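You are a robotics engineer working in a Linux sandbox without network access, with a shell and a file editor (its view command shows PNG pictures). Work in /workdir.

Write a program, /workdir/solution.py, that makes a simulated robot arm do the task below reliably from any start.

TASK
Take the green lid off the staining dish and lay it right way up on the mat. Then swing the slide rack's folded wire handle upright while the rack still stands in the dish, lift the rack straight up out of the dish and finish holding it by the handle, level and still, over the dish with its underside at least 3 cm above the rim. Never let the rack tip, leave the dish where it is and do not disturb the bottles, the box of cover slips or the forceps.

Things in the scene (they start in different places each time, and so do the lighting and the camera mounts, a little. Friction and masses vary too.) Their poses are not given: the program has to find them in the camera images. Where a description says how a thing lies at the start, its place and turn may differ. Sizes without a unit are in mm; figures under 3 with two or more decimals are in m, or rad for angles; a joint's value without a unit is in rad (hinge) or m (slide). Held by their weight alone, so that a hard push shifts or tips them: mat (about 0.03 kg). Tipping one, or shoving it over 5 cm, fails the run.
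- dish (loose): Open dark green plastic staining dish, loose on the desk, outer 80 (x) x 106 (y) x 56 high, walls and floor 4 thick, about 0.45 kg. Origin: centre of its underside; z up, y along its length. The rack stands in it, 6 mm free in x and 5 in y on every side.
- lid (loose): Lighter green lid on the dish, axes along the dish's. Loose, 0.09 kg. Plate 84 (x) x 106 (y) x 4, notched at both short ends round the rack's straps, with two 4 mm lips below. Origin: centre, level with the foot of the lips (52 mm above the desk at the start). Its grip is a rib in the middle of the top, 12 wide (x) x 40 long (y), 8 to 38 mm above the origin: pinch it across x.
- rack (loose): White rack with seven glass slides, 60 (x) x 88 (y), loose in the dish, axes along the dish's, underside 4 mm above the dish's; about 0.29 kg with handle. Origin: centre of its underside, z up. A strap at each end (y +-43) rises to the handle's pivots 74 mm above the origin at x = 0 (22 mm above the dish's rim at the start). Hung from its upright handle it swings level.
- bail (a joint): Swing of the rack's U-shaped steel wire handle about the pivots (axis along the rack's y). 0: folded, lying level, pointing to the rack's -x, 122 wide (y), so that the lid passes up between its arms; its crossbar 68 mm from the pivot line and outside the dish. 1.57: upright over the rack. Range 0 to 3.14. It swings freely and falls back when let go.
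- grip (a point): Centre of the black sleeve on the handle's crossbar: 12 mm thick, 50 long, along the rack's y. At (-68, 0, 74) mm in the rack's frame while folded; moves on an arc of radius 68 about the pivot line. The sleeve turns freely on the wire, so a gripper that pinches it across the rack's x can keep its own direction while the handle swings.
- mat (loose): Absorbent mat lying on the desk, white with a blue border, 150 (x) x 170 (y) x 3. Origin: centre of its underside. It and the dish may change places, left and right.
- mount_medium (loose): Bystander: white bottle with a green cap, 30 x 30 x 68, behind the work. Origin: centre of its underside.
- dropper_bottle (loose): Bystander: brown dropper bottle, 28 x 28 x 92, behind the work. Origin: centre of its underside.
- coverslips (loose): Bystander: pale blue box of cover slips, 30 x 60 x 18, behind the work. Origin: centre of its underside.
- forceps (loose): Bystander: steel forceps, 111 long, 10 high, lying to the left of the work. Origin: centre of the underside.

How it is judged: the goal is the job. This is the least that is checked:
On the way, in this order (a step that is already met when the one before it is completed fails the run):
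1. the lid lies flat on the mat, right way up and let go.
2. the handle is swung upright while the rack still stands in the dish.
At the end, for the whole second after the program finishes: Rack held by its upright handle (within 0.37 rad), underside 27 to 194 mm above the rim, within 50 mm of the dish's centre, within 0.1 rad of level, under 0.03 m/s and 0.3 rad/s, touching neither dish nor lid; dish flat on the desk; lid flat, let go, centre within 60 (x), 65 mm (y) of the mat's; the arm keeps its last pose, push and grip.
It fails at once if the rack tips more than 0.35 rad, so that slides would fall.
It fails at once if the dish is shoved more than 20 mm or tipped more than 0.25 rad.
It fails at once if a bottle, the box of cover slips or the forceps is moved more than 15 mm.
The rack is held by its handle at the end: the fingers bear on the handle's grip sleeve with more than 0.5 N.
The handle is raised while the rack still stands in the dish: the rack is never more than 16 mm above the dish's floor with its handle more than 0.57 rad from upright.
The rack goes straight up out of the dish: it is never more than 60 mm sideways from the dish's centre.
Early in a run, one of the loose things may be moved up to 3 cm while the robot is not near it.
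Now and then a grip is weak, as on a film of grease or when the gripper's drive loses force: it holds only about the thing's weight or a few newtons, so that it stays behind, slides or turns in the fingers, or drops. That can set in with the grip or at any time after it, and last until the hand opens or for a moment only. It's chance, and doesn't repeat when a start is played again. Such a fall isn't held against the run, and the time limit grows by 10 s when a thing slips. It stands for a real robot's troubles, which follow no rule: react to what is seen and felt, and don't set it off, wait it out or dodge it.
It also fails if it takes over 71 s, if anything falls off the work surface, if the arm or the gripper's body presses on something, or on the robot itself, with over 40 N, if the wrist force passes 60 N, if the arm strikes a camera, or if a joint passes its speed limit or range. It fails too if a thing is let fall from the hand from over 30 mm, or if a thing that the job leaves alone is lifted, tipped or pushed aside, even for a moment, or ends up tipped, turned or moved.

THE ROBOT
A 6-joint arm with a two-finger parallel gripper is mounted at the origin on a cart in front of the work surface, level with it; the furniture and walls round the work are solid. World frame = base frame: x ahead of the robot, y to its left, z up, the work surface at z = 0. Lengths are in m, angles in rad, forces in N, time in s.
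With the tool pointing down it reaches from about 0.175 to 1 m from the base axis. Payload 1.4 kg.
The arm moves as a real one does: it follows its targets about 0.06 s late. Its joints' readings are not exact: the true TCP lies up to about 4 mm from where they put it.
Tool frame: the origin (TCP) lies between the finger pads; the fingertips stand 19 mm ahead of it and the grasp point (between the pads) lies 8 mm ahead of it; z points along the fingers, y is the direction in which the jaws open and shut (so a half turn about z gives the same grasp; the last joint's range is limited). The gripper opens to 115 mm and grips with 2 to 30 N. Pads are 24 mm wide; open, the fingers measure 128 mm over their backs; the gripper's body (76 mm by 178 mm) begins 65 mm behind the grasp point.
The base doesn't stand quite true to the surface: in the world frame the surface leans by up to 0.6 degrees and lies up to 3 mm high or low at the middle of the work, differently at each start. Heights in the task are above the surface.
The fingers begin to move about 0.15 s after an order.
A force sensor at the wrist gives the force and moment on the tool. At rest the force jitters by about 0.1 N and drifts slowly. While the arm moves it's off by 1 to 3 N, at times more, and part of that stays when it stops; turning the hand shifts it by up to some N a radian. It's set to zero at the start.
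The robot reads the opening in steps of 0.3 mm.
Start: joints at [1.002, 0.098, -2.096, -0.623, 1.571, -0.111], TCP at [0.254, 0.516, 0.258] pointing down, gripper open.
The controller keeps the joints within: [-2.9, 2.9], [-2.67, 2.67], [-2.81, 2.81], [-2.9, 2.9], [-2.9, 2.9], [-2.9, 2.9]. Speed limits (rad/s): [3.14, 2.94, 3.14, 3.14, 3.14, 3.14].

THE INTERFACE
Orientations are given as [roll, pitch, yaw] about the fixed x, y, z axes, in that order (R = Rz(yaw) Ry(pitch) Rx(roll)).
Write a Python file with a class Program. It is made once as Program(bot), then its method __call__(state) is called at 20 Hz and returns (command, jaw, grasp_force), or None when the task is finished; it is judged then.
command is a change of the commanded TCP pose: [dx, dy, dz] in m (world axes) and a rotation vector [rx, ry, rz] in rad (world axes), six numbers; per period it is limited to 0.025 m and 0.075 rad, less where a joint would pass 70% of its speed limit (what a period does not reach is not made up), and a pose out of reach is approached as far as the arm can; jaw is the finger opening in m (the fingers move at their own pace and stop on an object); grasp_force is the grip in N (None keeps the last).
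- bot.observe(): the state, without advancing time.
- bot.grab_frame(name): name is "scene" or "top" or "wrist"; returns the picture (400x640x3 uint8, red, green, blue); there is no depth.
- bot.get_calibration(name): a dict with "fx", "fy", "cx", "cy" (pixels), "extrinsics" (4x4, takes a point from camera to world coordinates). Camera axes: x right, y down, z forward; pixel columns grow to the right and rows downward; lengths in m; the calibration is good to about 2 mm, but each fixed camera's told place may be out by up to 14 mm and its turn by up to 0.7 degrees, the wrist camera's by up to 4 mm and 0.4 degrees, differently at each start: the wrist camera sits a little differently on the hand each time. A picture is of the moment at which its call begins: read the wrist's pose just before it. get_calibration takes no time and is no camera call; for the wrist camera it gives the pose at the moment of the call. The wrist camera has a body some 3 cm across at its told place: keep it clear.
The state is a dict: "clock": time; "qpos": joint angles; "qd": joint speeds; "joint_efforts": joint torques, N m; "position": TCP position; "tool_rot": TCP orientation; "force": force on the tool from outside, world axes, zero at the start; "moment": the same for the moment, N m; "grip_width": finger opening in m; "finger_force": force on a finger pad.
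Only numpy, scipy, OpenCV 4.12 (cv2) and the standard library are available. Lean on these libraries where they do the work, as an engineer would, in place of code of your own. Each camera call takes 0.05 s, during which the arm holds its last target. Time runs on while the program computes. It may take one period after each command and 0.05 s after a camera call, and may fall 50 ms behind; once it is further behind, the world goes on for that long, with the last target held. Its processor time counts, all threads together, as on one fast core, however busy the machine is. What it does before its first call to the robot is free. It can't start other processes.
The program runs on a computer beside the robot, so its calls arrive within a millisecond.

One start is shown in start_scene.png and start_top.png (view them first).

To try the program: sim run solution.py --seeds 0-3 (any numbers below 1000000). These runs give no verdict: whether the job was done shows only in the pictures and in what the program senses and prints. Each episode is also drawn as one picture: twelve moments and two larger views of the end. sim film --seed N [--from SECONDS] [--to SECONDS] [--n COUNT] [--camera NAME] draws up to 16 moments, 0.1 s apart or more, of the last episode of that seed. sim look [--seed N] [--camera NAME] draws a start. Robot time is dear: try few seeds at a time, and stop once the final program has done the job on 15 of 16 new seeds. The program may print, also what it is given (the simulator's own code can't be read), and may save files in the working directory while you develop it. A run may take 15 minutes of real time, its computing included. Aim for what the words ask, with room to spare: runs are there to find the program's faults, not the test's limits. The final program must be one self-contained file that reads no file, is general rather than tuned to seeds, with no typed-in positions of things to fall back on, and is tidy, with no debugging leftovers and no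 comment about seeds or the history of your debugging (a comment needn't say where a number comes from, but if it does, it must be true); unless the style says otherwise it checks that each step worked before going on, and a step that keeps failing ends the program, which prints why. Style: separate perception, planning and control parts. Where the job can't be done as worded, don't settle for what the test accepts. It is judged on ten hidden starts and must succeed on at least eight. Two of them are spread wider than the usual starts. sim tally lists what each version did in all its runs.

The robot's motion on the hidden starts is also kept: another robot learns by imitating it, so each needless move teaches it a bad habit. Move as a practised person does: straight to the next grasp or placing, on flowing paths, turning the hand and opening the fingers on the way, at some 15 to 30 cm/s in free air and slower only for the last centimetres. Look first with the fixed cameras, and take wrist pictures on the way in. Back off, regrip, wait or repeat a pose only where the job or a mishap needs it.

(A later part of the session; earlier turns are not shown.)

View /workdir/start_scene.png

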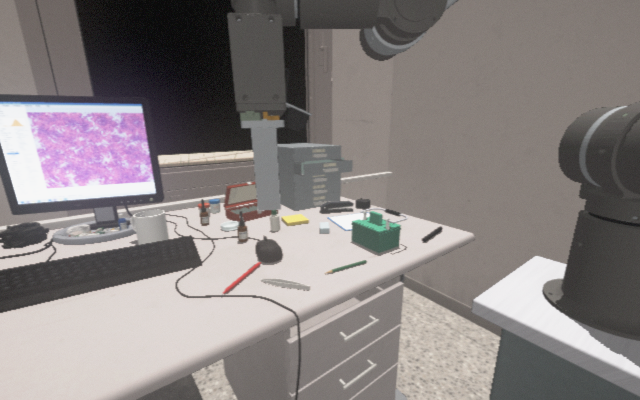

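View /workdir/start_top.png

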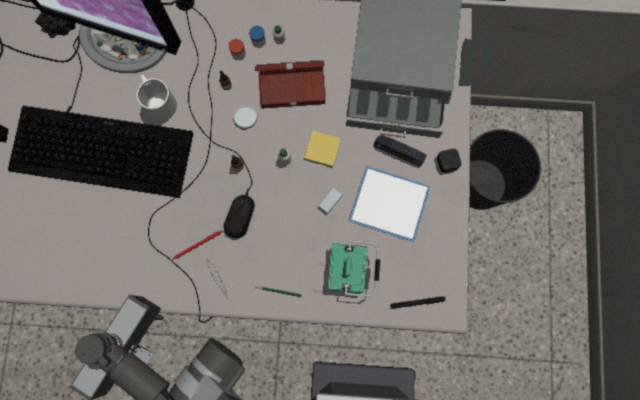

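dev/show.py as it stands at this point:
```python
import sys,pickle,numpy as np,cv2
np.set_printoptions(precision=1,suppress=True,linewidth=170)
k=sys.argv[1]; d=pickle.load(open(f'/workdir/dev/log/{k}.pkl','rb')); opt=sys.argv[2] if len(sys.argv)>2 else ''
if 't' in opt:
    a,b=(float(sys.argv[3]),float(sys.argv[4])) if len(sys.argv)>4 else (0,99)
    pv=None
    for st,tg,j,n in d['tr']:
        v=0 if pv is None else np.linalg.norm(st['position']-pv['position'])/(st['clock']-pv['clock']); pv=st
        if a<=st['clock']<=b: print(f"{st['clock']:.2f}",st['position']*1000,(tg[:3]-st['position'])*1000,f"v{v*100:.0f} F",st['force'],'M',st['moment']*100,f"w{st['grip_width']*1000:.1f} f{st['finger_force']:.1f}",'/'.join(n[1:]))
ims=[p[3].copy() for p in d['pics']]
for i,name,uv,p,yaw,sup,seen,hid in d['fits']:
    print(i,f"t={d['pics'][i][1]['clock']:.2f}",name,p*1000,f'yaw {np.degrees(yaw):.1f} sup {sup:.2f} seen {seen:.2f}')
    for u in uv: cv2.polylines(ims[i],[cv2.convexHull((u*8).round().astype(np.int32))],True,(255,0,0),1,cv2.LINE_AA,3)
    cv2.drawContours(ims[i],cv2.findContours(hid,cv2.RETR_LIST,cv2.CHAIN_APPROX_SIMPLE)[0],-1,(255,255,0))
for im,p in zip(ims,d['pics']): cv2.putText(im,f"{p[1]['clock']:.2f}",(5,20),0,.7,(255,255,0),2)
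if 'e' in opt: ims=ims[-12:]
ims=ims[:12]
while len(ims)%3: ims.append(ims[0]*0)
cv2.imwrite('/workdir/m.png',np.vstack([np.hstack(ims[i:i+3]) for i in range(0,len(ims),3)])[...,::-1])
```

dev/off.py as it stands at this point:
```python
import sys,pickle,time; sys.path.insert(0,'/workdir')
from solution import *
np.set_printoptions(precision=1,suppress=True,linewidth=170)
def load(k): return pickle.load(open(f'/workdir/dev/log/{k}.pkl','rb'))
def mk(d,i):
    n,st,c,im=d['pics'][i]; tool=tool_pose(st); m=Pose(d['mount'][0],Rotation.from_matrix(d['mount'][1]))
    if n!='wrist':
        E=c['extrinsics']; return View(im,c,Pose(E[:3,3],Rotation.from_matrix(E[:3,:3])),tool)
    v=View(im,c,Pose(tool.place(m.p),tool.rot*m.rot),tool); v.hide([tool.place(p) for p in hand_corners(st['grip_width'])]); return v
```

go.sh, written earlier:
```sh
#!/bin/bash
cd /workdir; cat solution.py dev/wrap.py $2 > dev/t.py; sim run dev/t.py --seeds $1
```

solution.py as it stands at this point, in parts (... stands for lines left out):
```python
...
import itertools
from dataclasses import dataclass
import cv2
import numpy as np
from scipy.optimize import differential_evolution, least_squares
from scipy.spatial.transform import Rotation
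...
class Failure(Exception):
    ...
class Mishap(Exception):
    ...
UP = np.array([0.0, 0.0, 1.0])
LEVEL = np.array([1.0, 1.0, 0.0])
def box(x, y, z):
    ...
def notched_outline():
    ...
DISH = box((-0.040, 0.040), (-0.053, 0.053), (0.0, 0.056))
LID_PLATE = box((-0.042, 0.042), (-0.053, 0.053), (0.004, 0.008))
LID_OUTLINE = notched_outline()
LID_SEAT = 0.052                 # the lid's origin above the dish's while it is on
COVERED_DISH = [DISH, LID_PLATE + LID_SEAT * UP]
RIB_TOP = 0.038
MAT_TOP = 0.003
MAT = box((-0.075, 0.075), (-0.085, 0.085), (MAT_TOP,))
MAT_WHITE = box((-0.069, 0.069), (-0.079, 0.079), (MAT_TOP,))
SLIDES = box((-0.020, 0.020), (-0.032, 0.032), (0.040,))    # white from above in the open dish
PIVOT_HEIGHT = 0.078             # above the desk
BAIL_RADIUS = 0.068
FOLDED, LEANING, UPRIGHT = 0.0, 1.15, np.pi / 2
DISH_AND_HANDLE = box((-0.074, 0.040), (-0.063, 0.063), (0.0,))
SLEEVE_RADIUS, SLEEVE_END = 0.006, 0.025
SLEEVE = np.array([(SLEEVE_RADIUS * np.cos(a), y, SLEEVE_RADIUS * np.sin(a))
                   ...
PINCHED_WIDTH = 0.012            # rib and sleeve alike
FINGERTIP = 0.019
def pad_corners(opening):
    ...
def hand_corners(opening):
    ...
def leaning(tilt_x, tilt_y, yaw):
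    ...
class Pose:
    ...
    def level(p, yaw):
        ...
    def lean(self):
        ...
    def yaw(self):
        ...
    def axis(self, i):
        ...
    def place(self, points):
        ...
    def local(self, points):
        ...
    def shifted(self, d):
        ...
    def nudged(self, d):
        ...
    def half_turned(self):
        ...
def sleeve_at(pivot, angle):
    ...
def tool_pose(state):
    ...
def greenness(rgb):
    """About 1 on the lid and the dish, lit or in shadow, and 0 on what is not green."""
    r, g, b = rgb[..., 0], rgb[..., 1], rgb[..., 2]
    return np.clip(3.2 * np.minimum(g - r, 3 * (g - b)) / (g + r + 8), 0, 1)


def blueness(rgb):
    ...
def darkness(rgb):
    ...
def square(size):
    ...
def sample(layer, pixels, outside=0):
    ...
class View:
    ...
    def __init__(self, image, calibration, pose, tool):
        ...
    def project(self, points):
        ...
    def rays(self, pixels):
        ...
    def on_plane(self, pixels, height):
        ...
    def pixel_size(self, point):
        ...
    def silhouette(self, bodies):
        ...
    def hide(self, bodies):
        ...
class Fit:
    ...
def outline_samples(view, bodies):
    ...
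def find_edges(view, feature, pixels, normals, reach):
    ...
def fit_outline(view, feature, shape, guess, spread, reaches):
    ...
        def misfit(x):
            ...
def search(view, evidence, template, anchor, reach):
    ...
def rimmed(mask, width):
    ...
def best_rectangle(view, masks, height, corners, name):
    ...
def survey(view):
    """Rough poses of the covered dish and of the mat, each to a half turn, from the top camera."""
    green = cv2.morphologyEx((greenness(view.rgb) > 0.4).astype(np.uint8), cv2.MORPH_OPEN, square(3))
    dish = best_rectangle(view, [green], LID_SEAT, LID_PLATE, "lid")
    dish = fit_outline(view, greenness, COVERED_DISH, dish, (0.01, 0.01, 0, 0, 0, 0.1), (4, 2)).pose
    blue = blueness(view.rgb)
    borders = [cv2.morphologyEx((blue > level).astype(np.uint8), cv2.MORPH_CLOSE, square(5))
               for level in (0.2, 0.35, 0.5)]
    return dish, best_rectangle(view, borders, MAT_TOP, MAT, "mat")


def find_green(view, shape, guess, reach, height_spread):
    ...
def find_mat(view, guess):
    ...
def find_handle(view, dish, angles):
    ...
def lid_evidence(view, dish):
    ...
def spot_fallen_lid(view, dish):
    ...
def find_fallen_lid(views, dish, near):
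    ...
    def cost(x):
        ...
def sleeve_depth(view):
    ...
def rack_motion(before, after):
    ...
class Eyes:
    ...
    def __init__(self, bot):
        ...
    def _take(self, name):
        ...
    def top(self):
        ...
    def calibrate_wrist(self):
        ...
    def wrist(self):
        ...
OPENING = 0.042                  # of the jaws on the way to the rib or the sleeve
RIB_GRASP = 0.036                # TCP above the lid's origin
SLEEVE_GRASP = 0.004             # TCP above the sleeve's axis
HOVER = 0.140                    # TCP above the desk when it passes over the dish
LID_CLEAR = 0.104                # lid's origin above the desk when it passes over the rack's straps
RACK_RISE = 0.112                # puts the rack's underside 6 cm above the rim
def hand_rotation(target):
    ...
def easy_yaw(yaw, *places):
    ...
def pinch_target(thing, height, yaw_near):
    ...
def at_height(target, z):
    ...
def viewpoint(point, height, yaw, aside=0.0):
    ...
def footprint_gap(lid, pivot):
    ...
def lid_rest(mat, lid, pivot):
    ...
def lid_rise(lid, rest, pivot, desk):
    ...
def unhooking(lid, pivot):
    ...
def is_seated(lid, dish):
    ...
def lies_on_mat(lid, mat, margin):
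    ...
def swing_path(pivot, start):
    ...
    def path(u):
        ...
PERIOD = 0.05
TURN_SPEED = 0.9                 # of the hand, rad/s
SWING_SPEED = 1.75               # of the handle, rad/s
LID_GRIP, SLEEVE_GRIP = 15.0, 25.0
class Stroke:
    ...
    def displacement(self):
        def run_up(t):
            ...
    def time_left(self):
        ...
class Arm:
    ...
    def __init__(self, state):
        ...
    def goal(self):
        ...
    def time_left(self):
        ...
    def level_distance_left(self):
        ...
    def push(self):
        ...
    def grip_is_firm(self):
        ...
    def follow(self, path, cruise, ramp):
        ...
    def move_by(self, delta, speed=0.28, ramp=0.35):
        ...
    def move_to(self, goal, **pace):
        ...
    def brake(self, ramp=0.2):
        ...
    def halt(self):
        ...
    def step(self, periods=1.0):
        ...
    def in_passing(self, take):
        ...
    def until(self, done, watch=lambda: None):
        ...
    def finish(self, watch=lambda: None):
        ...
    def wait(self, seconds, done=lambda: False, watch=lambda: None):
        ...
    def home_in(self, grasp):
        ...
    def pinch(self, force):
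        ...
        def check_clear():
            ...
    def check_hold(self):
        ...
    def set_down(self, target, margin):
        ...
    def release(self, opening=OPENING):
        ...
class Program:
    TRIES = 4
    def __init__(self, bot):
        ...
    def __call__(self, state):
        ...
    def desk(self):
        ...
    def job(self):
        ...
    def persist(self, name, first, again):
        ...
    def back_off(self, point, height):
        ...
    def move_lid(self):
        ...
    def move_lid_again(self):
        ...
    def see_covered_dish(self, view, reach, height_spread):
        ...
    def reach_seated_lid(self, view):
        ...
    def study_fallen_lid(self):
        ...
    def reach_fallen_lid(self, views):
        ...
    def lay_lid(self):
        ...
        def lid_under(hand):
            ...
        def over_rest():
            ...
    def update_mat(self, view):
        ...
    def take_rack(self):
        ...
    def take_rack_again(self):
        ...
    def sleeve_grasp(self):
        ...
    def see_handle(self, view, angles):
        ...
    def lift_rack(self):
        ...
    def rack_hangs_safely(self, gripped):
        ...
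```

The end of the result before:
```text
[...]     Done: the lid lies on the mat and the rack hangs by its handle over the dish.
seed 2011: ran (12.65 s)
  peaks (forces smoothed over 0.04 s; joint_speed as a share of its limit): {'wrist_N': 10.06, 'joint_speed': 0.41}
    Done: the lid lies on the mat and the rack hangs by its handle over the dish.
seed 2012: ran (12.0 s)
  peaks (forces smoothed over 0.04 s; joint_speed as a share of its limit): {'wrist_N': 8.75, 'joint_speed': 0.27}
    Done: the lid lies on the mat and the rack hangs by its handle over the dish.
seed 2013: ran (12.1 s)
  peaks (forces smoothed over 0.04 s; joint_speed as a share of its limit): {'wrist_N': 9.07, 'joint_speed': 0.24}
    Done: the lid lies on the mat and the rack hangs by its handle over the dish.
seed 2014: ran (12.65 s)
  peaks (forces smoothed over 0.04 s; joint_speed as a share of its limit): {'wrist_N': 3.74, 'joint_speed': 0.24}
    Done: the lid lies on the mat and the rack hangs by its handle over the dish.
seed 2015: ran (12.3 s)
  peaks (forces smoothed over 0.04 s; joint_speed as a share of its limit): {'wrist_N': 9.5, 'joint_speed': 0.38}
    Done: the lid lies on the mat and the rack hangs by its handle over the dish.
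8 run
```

```bash
cd /workdir; dev/go.sh 2000 | grep -v drawn; python3 dev/show.py 43 t 6.6 7.7 | cut -c1-160; cp $(ls -t pics/film_*_2000.png | head -1) m2.png
```

View /workdir/m.png

View /workdir/m2.png

```text
seed 2000: ran (14.75 s)
  peaks (forces smoothed over 0.04 s; joint_speed as a share of its limit): {'wrist_N': 32.67, 'joint_speed': 0.29}
  printed:
    At 7.4 s, while lifting the rack: the fingers ran into something.
    At 9.3 s, while lifting the rack: the fingers ran into something.
    At 11.3 s, while lifting the rack: the fingers ran into something.
    At 13.2 s, while lifting the rack: the fingers ran into something.
    Stopped: lifting the rack went wrong 4 times.
    log 43 
1 run
6.60 [551.  154.9 145. ] [ 22.9 -20.3  -2.6] v33 F [1.  0.5 1.3] M [1.  1.4 1.7] w42.0 f0.0 persist/take_rack/until
6.65 [562.9 145.8 149.1] [ 21.8 -20.   -6.7] v31 F [ 0.3 -0.3  1.8] M [-0.5 -1.9  0.2] w42.0 f0.0 persist/take_rack/until
6.70 [574.2 136.5 149.7] [ 21.3 -19.7  -7.3] v29 F [ 0.  -0.7  0.8] M [-1.  -1.7  0.7] w42.0 f0.0 persist/take_rack/until
6.75 [584.6 127.2 148.1] [ 21.7 -19.3  -5.7] v28 F [ 0.3 -0.7  0.3] M [-0.1 -1.6  1.8] w42.0 f0.0 persist/take_rack/until
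6.80 [594.6 118.1 145.9] [ 22.6 -19.   -3.5] v27 F [-0.6 -0.2  0.6] M [-0.9  0.7  1.1] w42.0 f0.0 persist/take_rack/until
6.85 [604.7 109.  144.2] [ 23.3 -18.9  -1.8] v27 F [0.3 0.1 0.2] M [-0.4  1.   1.2] w42.0 f0.0 persist/take_rack/until
6.90 [615.2 100.1 143.4] [ 23.6 -18.8  -1. ] v28 F [-0.3 -0.4  0.2] M [-1.2  1.7  1.3] w42.0 f0.0 persist/take_rack/until
6.95 [626.   91.2 143.3] [ 23.6 -18.8  -0.9] v28 F [-0.  -0.3 -0.3] M [-0.7  0.4  0.6] w42.0 f0.0 persist/take_rack/until
7.00 [636.9  82.3 143.5] [ 23.1 -18.5  -1.2] v28 F [ 0.4 -0.4 -0.1] M [-0.  -0.5  0.8] w42.0 f0.0 persist/take_rack/until
7.05 [647.8  73.4 143.7] [ 21.4 -17.2  -2. ] v28 F [0.6 0.3 0.2] M [-0.2 -1.3  0.9] w42.0 f0.0 persist/take_rack/until
7.10 [658.6  64.8 143.8] [ 17.9 -14.5  -3.8] v28 F [ 1.4 -0.2 -0.1] M [-2.2 -2.2 -0.3] w42.0 f0.0 persist/take_rack/until
7.15 [668.5  56.8 143.7] [ 14.5 -12.   -8.4] v25 F [1.3 0.3 0.4] M [-4.5 -3.6  1. ] w42.0 f0.0 persist/take_rack/in_passing
7.20 [677.   50.3 142.7] [  8.1  -7.2 -15.1] v22 F [ 1.2 -0.2  0.4] M [-2.7 -1.8  0.5] w42.0 f0.0 persist/take_rack/in_passing
7.30 [685.9  43.  136.1] [ -0.7  -0.  -14.8] v13 F [ 1.  -0.4  0.2] M [-3.7 -3.8  1.4] w42.0 f0.0 persist/take_rack/pinch/until
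7.35 [686.4  42.5 131.2] [ -1.4   0.5 -16.8] v10 F [ 0.2 -0.6  0.5] M [-3.1 -1.8  1.3] w42.0 f0.0 persist/take_rack/pinch/until
7.40 [688.3  42.5 127.3] [0.  0.  0.2] v9 F [-10.5   1.   39.8] M [ -27.7 -173.5   -2.1] w42.0 f0.0 persist/take_rack_again/back_off/until
7.45 [692.1  42.4 126.1] [-3.7  0.   2.6] v8 F [-5.2  1.1 37. ] M [ -19.8 -203.8    4.6] w42.0 f0.0 persist/take_rack_again/back_off/until
7.50 [691.7  42.4 126.9] [-3.4  0.1  4.7] v2 F [ 3.6 -1.7 11.1] M [-20.8 -98.   -3.3] w42.0 f0.0 persist/take_rack_again/back_off/until
7.55 [689.2  42.5 128.4] [-0.9 -0.1  8.2] v6 F [ 0.5 -0.4 -0.6] M [-1.3  1.4  1.9] w42.0 f0.0 persist/take_rack_again/back_off/until
7.60 [688.   42.5 130.8] [ 0.3 -0.1 12.8] v5 F [ 0.5 -0.2 -0.6] M [-0.7 -0.7  0.8] w42.0 f0.0 persist/take_rack_again/back_off/until
7.65 [686.9  42.6 134. ] [ 1.4 -0.1 18.4] v7 F [ 0.2 -0.2 -0.3] M [-0.3 -1.1  2.5] w42.0 f0.0 persist/take_rack_again/back_off/until
7.70 [685.6  42.6 138.9] [ 2.7 -0.2 23.4] v10 F [-0.6 -0.1 -0.9] M [-0.6  0.5  0.3] w42.0 f0.0 persist/take_rack_again/back_off/until
0 t=0.00 greenness [622.7  68.1   0. ] yaw 164.5 sup 0.76 seen 1.00
1 t=0.05 darkness [254.7 517.3 257.9] yaw 63.7 sup 1.00 seen 1.00
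2 t=2.00 greenness [620.1  59.7  -0. ] yaw 164.1 sup 0.88 seen 0.64
2 t=2.00 blueness [514.  184.3   0. ] yaw 177.3 sup 1.00 seen 0.94
3 t=2.55 greenness [617.9  60.9   2.4] yaw 164.4 sup 0.87 seen 0.75
3 t=2.55 darkness [685.2  43.   80.4] yaw 164.6 sup 0.97 seen 1.00
4 t=4.15 greenness [591.2  92.6 106. ] yaw 164.4 sup 0.87 seen 0.72
4 t=4.15 blueness [513.9 183.4   2.4] yaw 177.5 sup 0.76 seen 0.78
5 t=5.90 greenness [515.6 184.1   5.2] yaw 164.5 sup 0.86 seen 0.72
5 t=5.90 blueness [513.3 184.3   2.4] yaw 177.4 sup 0.94 seen 0.72
6 t=7.20 greenness [616.6  58.3   2.4] yaw 164.2 sup 0.65 seen 0.85
6 t=7.20 darkness [684.2  43.2  80.4] yaw 164.2 sup 0.95 seen 1.00
7 t=8.65 greenness [618.   63.8   2.4] yaw 164.6 sup 0.50 seen 1.00
7 t=8.65 darkness [685.6  43.6  80.4] yaw 164.4 sup 1.00 seen 1.00
8 t=9.20 greenness [617.1  60.8   2.4] yaw 164.3 sup 0.68 seen 0.88
8 t=9.20 darkness [684.2  43.1  80.4] yaw 164.6 sup 0.95 seen 0.88
9 t=10.60 greenness [618.   64.    2.4] yaw 164.5 sup 0.50 seen 1.00
9 t=10.60 darkness [685.6  43.6  80.4] yaw 164.3 sup 1.00 seen 1.00
10 t=11.15 greenness [617.1  60.8   2.4] yaw 164.2 sup 0.70 seen 0.88
10 t=11.15 darkness [684.3  43.2  80.4] yaw 164.5 sup 0.93 seen 0.87
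11 t=12.55 greenness [618.   63.9   2.4] yaw 164.5 sup 0.50 seen 1.00
11 t=12.55 darkness [685.6  43.6  80.4] yaw 164.2 sup 0.99 seen 1.00
12 t=13.10 greenness [617.1  60.9   2.4] yaw 164.3 sup 0.69 seen 0.88
12 t=13.10 darkness [684.3  43.2  80.4] yaw 164.4 sup 0.93 seen 0.87
```

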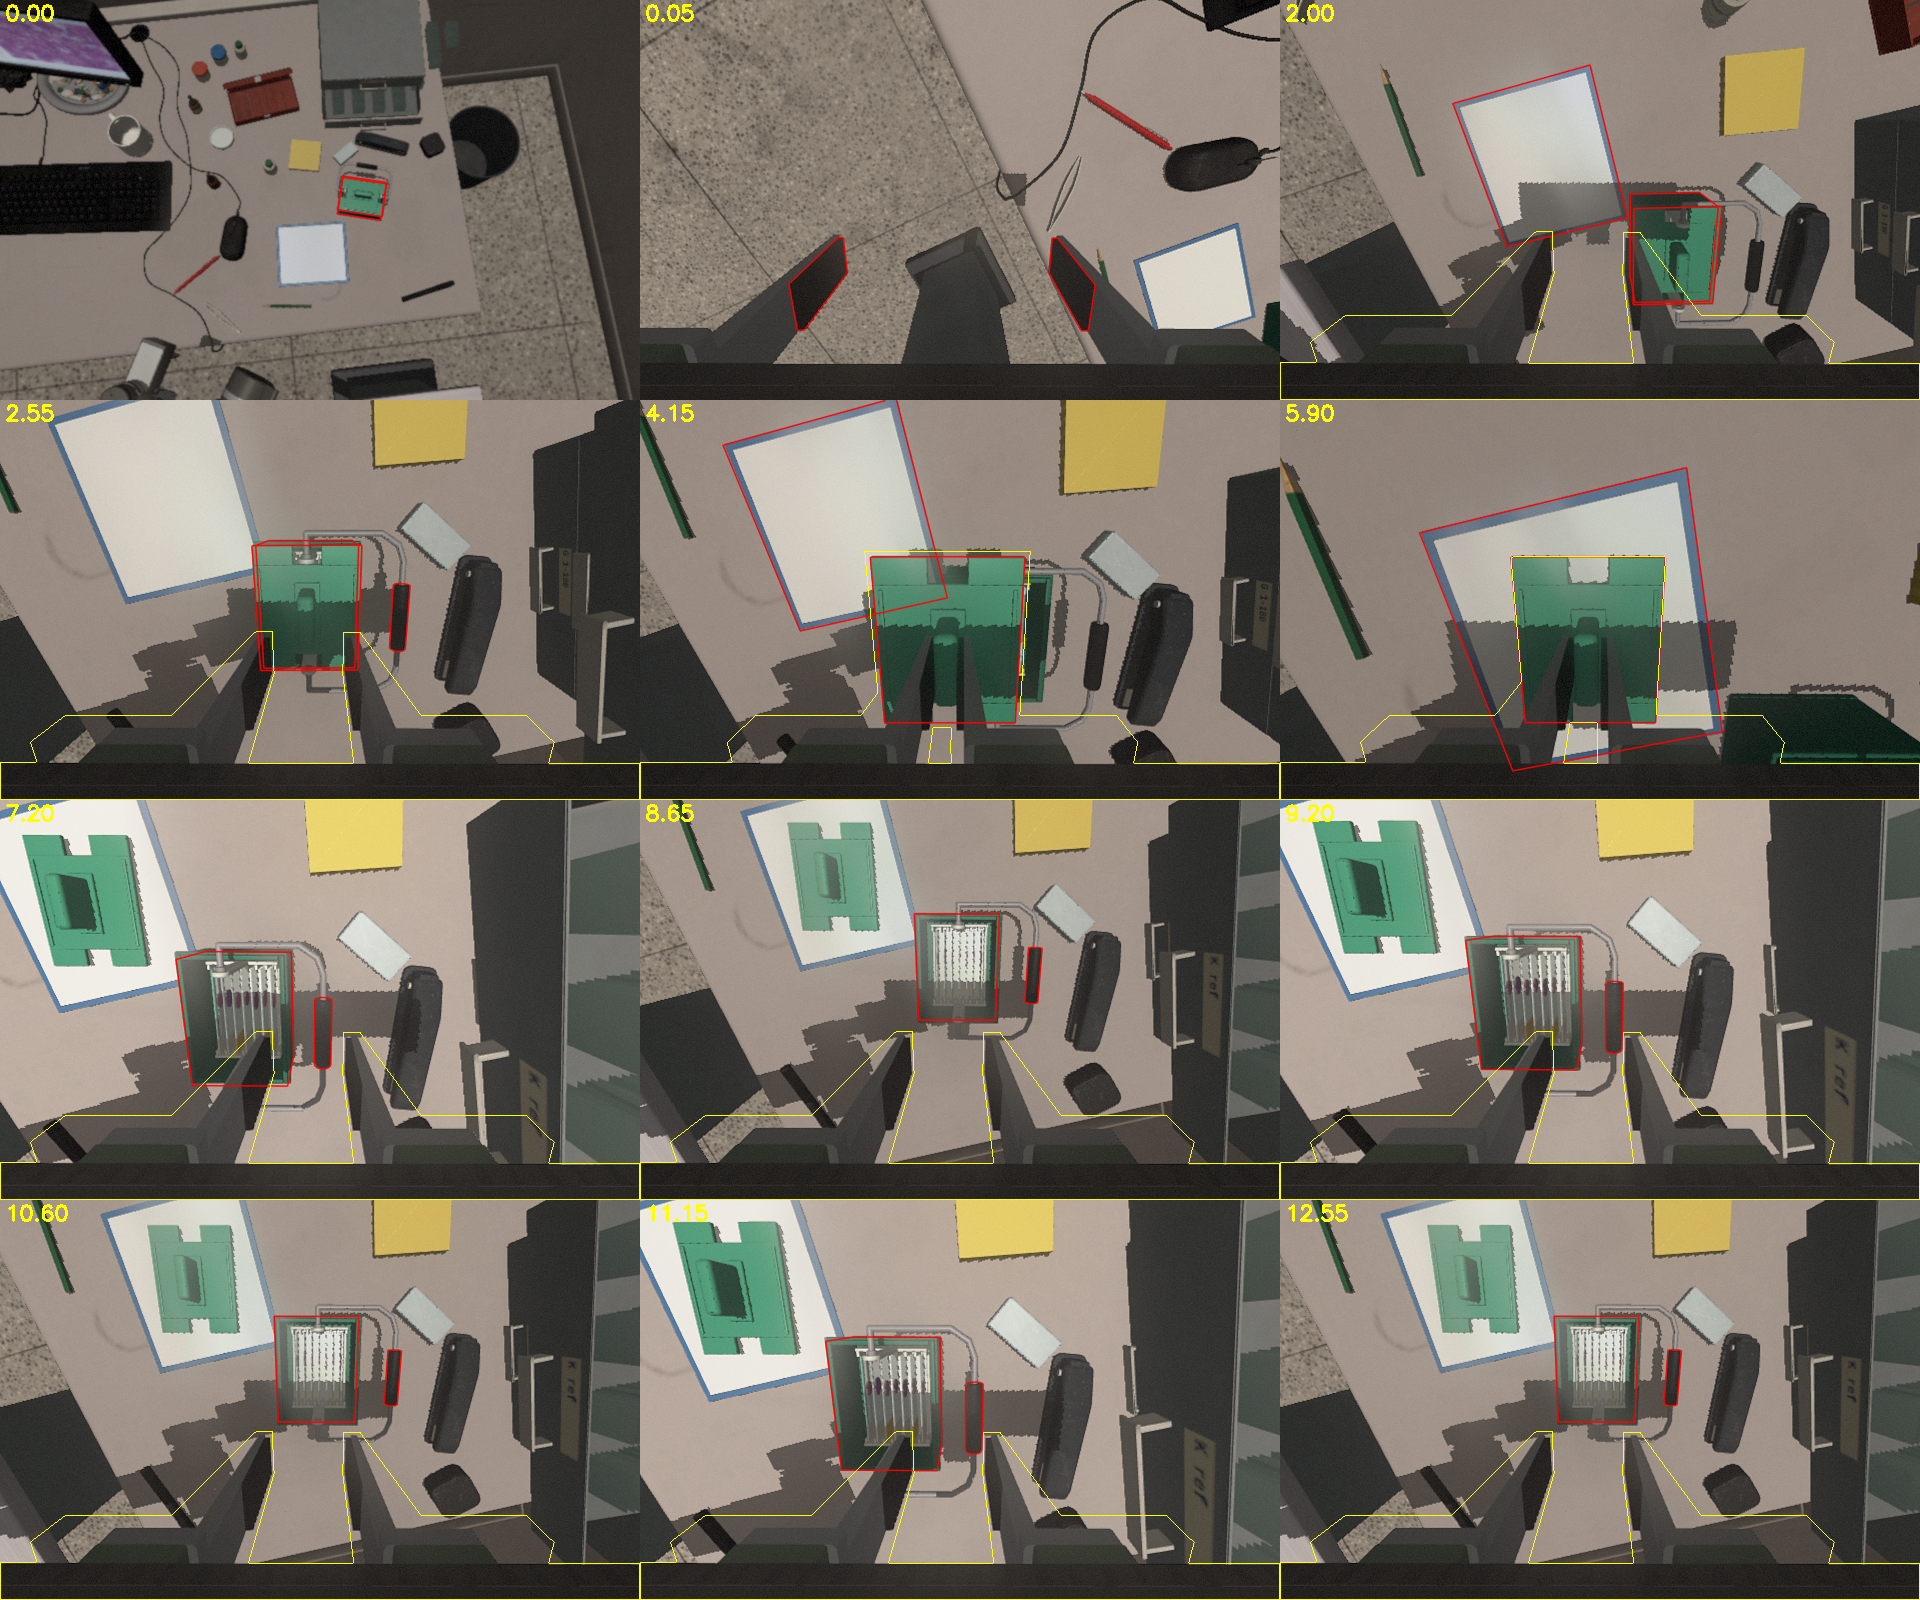

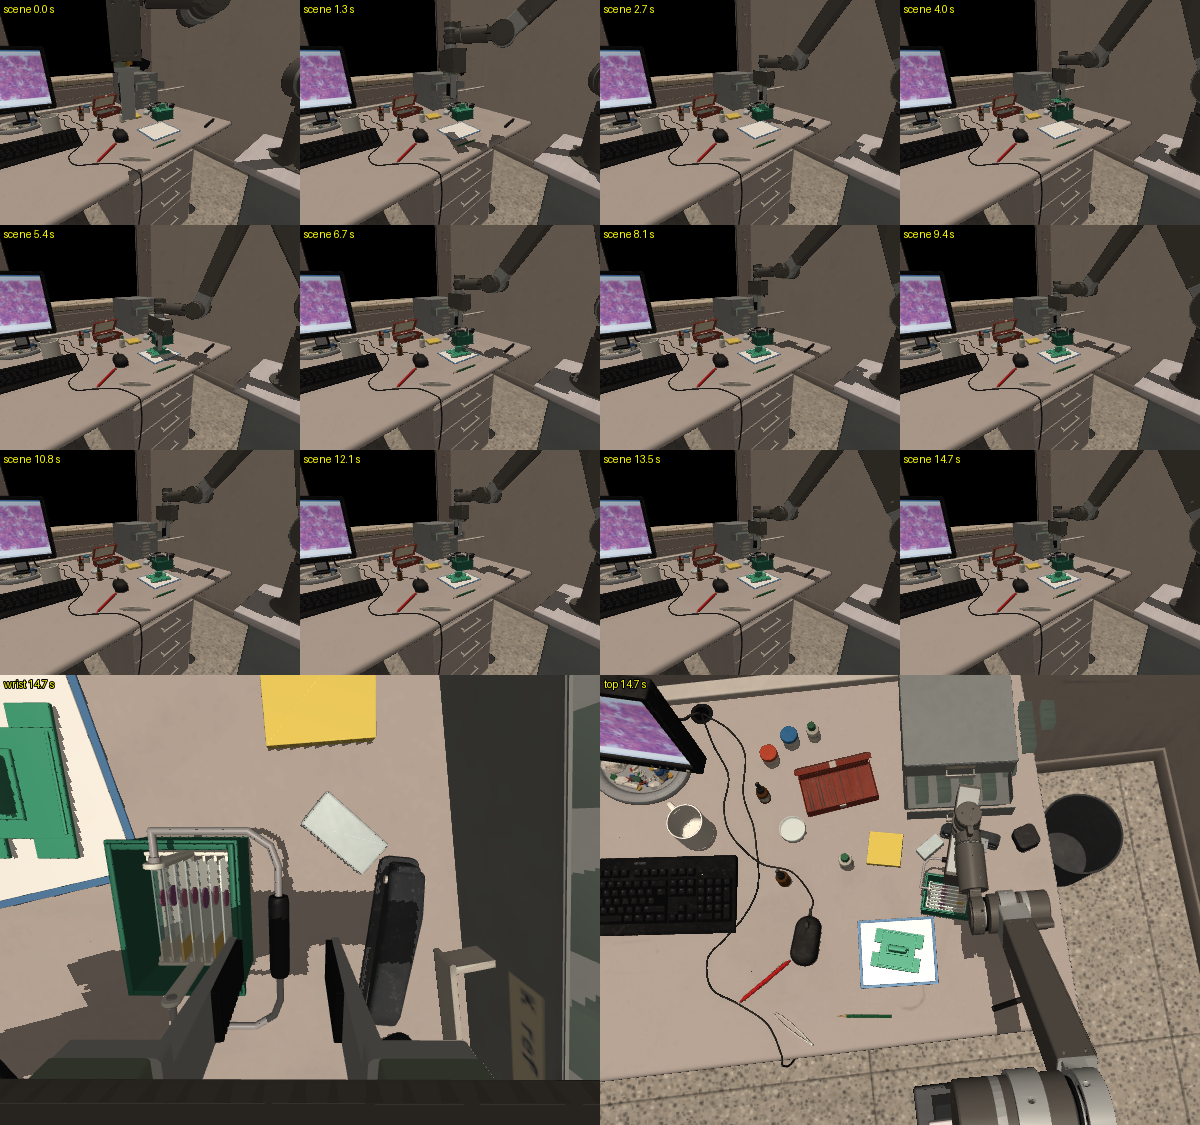

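```bash
cd /workdir; python3 - <<'E'
import pickle,cv2,numpy as np
d=pickle.load(open('dev/log/43.pkl','rb'))
cv2.imwrite('m.png',np.hstack([cv2.resize((255*(d['pics'][i][3][:,400:]/255.)**.55).astype(np.uint8),None,fx=2.5,fy=2.5,interpolation=cv2.INTER_CUBIC) for i in (3,7,8)])[...,::-1])
E
for s in $(seq 200 399); do sim look --seed $s --camera top >/dev/null; done; ls pics | grep -c look
```

View /workdir/m.png

```text
300
```

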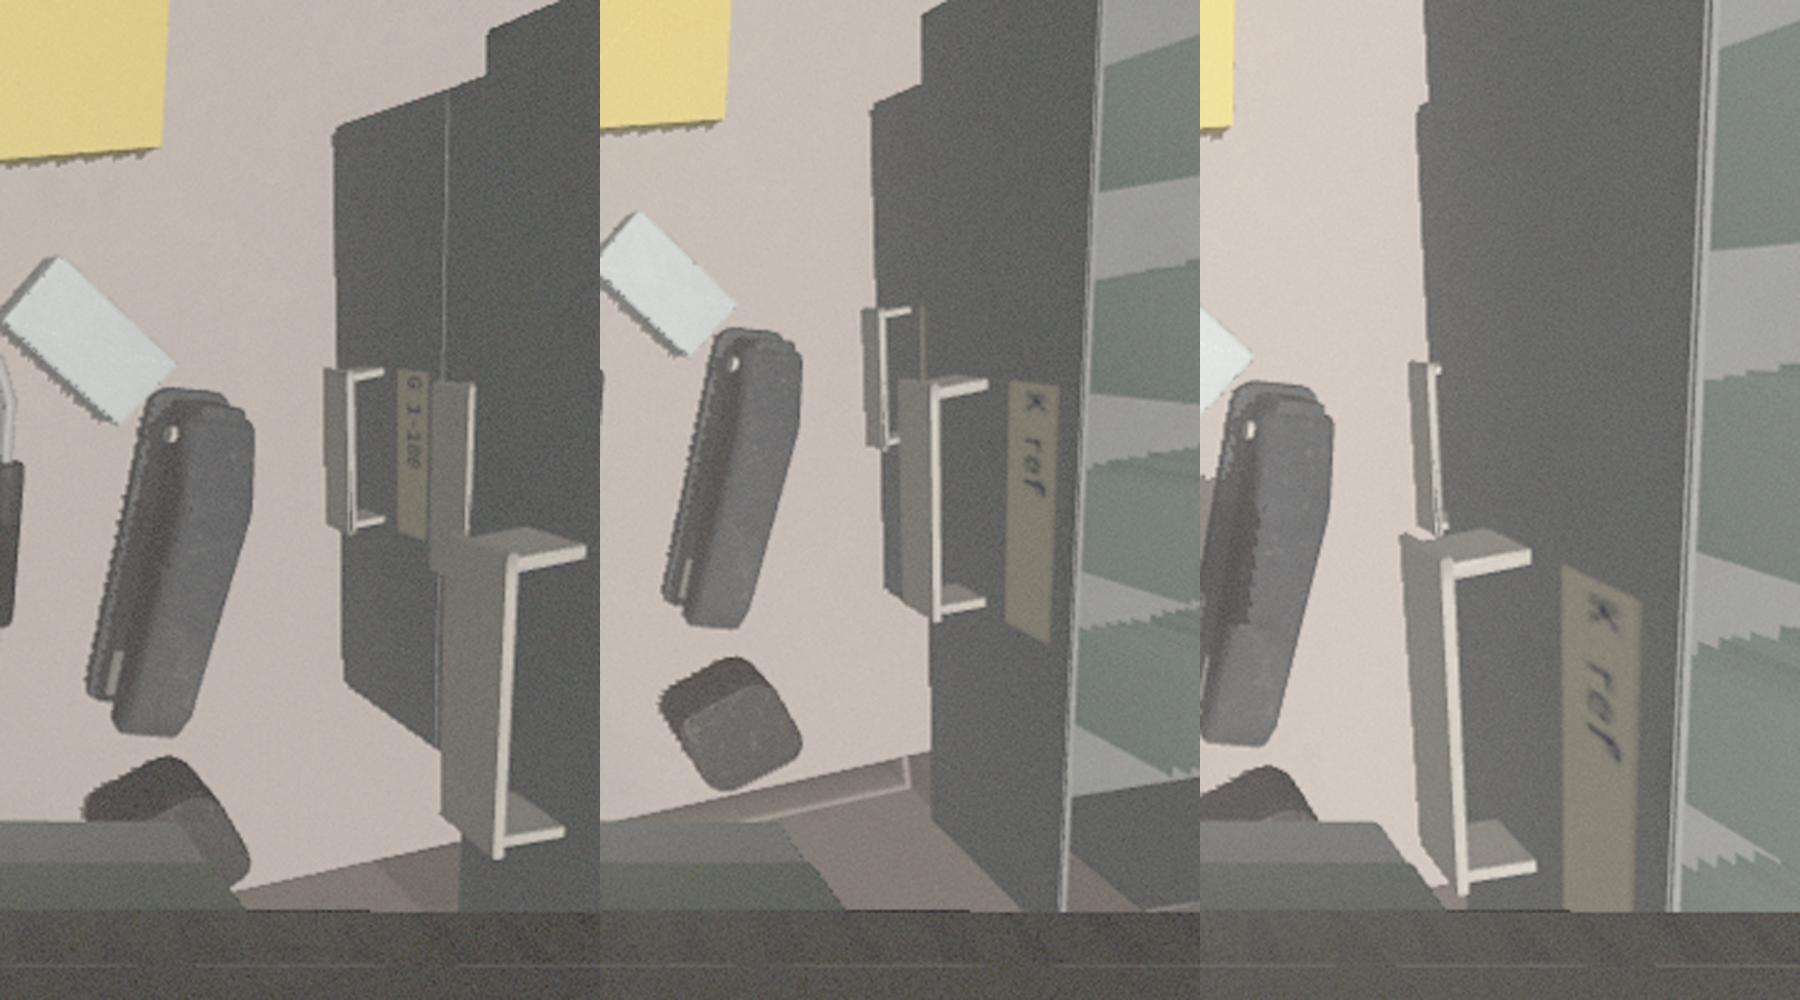

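```bash
cd /workdir/dev; cat > clear.py <<'E'
from off import *
import glob,os
d=load(43); V=[mk(d,i) for i in (3,7,8)]
def tri(px):
    A=np.zeros((3,3));b=np.zeros(3)
    for v,p in zip(V,px):
        r=v.rays(np.array(p)/2.5+(400,0))[0]; r/=np.linalg.norm(r); M=np.eye(3)-np.outer(r,r); A+=M; b+=M@v.pose.p
    return np.linalg.solve(A,b)
a=tri([(510,557),(335,388),(247,562)]); b=tri([(498,855),(337,618),(263,892)]); print('pull',a*1000,b*1000)
e=V[1].on_plane(np.array([(500,0),(468,910)])/2.5+(400,0),.184); e2=V[2].on_plane(np.array([(512,0),(475,910)])/2.5+(400,0),.184); print('front',e*1000,e2*1000)
if not os.path.exists('starts.pkl'):
    ref=mk(load(0),0); sift=cv2.SIFT_create(1500); g=lambda im:cv2.equalizeHist(cv2.cvtColor(im,cv2.COLOR_RGB2GRAY))
    m=np.zeros((400,640),np.uint8); m[90:330,:470]=1
    k0,d0=sift.detectAndCompute(g(load(0)['pics'][0][3]),m); out=[]
    c=load(0)['pics'][0][2]
    for f in glob.glob('../pics/look_*'):
        im=cv2.imread(f)[...,::-1].copy(); k,dd=sift.detectAndCompute(g(im),None)
        ms=[x for x,y in cv2.BFMatcher().knnMatch(d0,dd,2) if x.distance<.8*y.distance]
        H,inl=cv2.estimateAffinePartial2D(np.float32([k[x.trainIdx].pt for x in ms]),np.float32([k0[x.queryIdx].pt for x in ms]),ransacReprojThreshold=2.5)
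        v=View(cv2.warpAffine(im,H,(640,400)),c,ref.pose.shifted(np.array([-.007,.003,0])),None)
        di,ma=survey(v)
        s=[darkness(sample(v.rgb,v.project(x.place([(-.068,y,.078) for y in(-.015,0,.015)]))[None])).mean() for x in(di,di.half_turned())]
        if s[1]>s[0]: di=di.half_turned()
        out.append((int(f.split('_')[-1][:-4])+83,di.p,di.yaw,ma.p,inl.sum()))
    pickle.dump(out,open('starts.pkl','wb'))
S=pickle.load(open('starts.pkl','rb')); print(len(S),min(s[4] for s in S),np.max([s[1] for s in S],0),np.max([s[3] for s in S],0))
u=(a-b)*LEVEL; u/=np.linalg.norm(u); n=np.array([u[1],-u[0],0]); mid=(a+b)/2*LEVEL; off=(e2.mean(0)-mid)@n
obs=np.array([mid+u*t+z*UP for t in np.linspace(-.03,.03,9) for z in(a[2]-.014,a[2])]+[mid+n*off+u*t+z*UP for t in np.linspace(-.11,.11,30) for z in np.linspace(.135,.184,6)])
def gap(t):
    T=Pose(t[:3],hand_rotation(t)); q=T.local(obs); g=np.linalg.norm(np.maximum(np.abs(q-(0,0,-.12))-(.038,.089,.063),0),axis=1).min()
    return min(g,np.linalg.norm(q-(.075,.008,-.13),axis=1).min()-.022)*1000
R=[]
for s,p,yaw,m,_ in S:
    di=Pose.level(p,yaw); y=pinch_target(di,0,easy_yaw(1.113,p,m))[5]
    r=[s,gap(pinch_target(di.shifted(LID_SEAT*UP),RIB_GRASP,y)),min(gap(np.r_[m[:2],z,0,0,y]) for z in(.039,.08,.12))]
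    sl=sleeve_at(di.shifted(PIVOT_HEIGHT*UP),0)
    for L in (0,.35,.5,.6,.7): r.append(gap(pinch_target(Pose(sl.p,sl.rot*Rotation.from_euler('y',L)),SLEEVE_GRASP,y)))
    R.append(r)
R=np.array(R)
for j,nm in enumerate('lid mat s0 s.35 s.5 s.6 s.7'.split(),1):
    i=np.argsort(R[:,j])[:10]; print(nm,R[i,j].round(),R[i[:5],0].astype(int))
E
python3 clear.py
```

```text
pull [745.5  58.4 178.4] [740.9   2.1 180.4]
front [[777.4 126.2 184. ]
 [767.4 -92.8 184. ]] [[776.6 119.2 184. ]
 [770.1  -5.8 184. ]]
Traceback (most recent call last):
  File "/workdir/dev/clear.py", line 21, in <module>
    di,ma=survey(v)
          ~~~~~~^^^
  File "/workdir/solution.py", line 321, in survey
    dish = best_rectangle(view, [green], LID_SEAT, LID_PLATE, "lid")
  File "/workdir/solution.py", line 314, in best_rectangle
    raise Failure(f"the {name} is not to be seen from above")
solution.Failure: the lid is not to be seen from above
```

```bash
cd /workdir/dev; cat > surv.py <<'E'
from off import *
import glob
d=load(0); n,st,c,_=d['pics'][0]; E=c['extrinsics']; out=[]; Q=[]
for f in sorted(glob.glob('../pics/look_*')):
    im=cv2.imread(f)[...,::-1]; v=View(im,c,Pose(E[:3,3],Rotation.from_matrix(E[:3,:3])),None); s=int(f.split('_')[-1][:-4])+83
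    try:
        dd,mm=survey(v); m2=fit_outline(v,blueness,[MAT],mm,(.01,.01,0,0,0,.05),(4,2)); f2=fit_outline(v,greenness,COVERED_DISH,dd,(.01,.01,0,0,0,.05),(2,))
        g=np.percentile(greenness(v.rgb[v.silhouette([dd.place(LID_PLATE*.8+LID_SEAT*UP)])>0]),25)
        Q.append((s,f2.support,m2.support,g,np.linalg.norm(m2.pose.p-mm.p)*1000,f))
    except Failure as e: print(s,e); out.append(f)
for j in (1,2,3): z=sorted(Q,key=lambda q:q[j])[:6]; print(j,[(q[0],round(q[j],2)) for q in z]); out+=[q[-1] for q in z[:3]]
print(sorted(round(q[4],1) for q in Q)[-5:])
im=[cv2.resize(cv2.imread(f)[100:340,220:520],None,fx=1.6,fy=1.6) for f in (out*2)[:12]]
cv2.imwrite('../m.png',np.vstack([np.hstack(im[i:i+4]) for i in (0,4,8)]))
E
python3 surv.py
```

View /workdir/m.png

```text
318 the lid is not to be seen from above
1 [(317, np.float64(0.52)), (219, np.float64(0.53)), (337, np.float64(0.53)), (321, np.float64(0.53)), (220, np.float64(0.54)), (177, np.float64(0.54))]
2 [(382, np.float64(0.49)), (394, np.float64(0.49)), (197, np.float64(0.5)), (201, np.float64(0.5)), (226, np.float64(0.5)), (321, np.float64(0.5))]
3 [(190, np.float32(0.52)), (365, np.float32(0.59)), (243, np.float32(0.6)), (273, np.float32(0.6)), (116, np.float32(0.61)), (367, np.float32(0.63))]
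[np.float64(2.1), np.float64(2.2), np.float64(2.2), np.float64(2.6), np.float64(2.6)]
```

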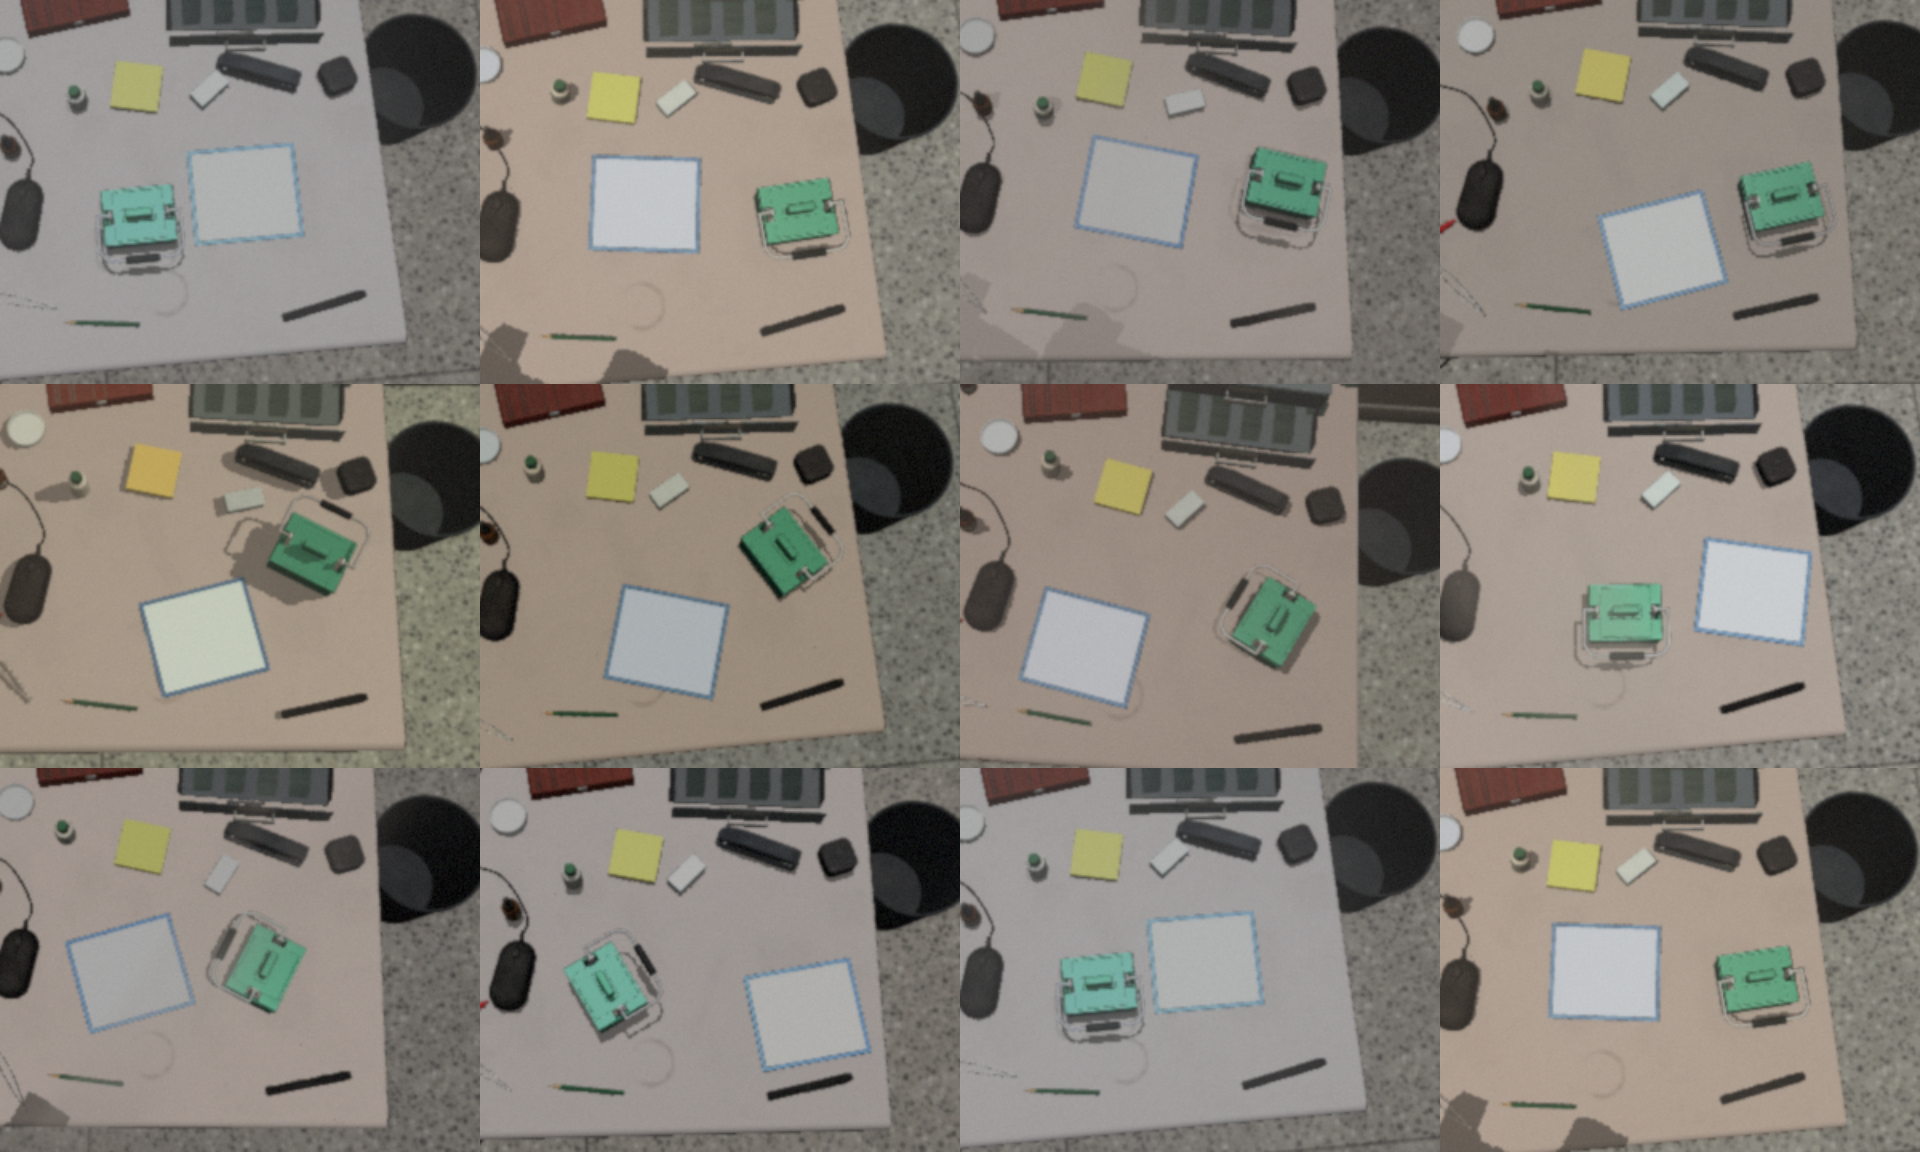

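```bash
cd /workdir; python3 - <<'E'
s=open('solution.py').read()
def rep(a,b):
    global s
    assert s.count(a)==1,a
    s=s.replace(a,b)
rep("np.clip(3.2 * np.minimum(g - r, 3 * (g - b)) / (g + r + 8), 0, 1)","np.clip(3.6 * (g - r - 2.5 * np.maximum(b - g, 0)) / (g + r + 8), 0, 1)")
rep('''    green = cv2.morphologyEx((greenness(view.rgb) > 0.4).astype(np.uint8), cv2.MORPH_OPEN, square(3))
    dish = best_rectangle(view, [green], LID_SEAT, LID_PLATE, "lid")
''','''    levels = (0.2, 0.35, 0.5)
    green, blue = greenness(view.rgb), blueness(view.rgb)
    blobs = [cv2.morphologyEx((green > level).astype(np.uint8), cv2.MORPH_OPEN, square(3)) for level in levels]
    borders = [cv2.morphologyEx((blue > level).astype(np.uint8), cv2.MORPH_CLOSE, square(5)) for level in levels]
    dish = best_rectangle(view, blobs, LID_SEAT, LID_PLATE, "lid")
''')
rep('''    blue = blueness(view.rgb)
    borders = [cv2.morphologyEx((blue > level).astype(np.uint8), cv2.MORPH_CLOSE, square(5))
               for level in (0.2, 0.35, 0.5)]
''','')
open('solution.py','w').write(s)
E
cd dev; python3 surv.py; python3 clear.py
```

```text
1 [(337, np.float64(0.52)), (317, np.float64(0.52)), (321, np.float64(0.53)), (220, np.float64(0.54)), (219, np.float64(0.54)), (257, np.float64(0.54))]
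2 [(382, np.float64(0.49)), (394, np.float64(0.49)), (197, np.float64(0.5)), (201, np.float64(0.5)), (226, np.float64(0.5)), (321, np.float64(0.5))]
3 [(190, np.float32(0.58)), (318, np.float32(0.66)), (365, np.float32(0.66)), (273, np.float32(0.67)), (116, np.float32(0.69)), (367, np.float32(0.71))]
[np.float64(2.1), np.float64(2.2), np.float64(2.2), np.float64(2.6), np.float64(2.6)]
pull [745.5  58.4 178.4] [740.9   2.1 180.4]
front [[777.4 126.2 184. ]
 [767.4 -92.8 184. ]] [[776.6 119.2 184. ]
 [770.1  -5.8 184. ]]
300 11 [0.7 0.3 0. ] [0.6 0.2 0. ]
lid [14. 17. 17. 18. 19. 20. 25. 25. 28. 30.] [224 101 262 282 253]
mat [22. 23. 25. 32. 40. 41. 43. 44. 45. 46.] [143 398 176 310 358]
s0 [ 0.  0.  0.  0.  0.  0.  0.  0.  1. 10.] [185 193 192 253 124]
s.35 [ 0.  0.  0.  3.  5.  5. 11. 12. 17. 21.] [253 124 224 274 354]
s.5 [ 0.  0.  4.  4. 15. 16. 16. 16. 17. 17.] [224 124 258 253 101]
s.6 [-2.  0.  0.  0.  0.  8.  8. 13. 16. 17.] [258 282 101 262 224]
s.7 [-6.  0.  0.  0.  6.  6.  7.  8. 15. 17.] [258 262 282 101 341]
```

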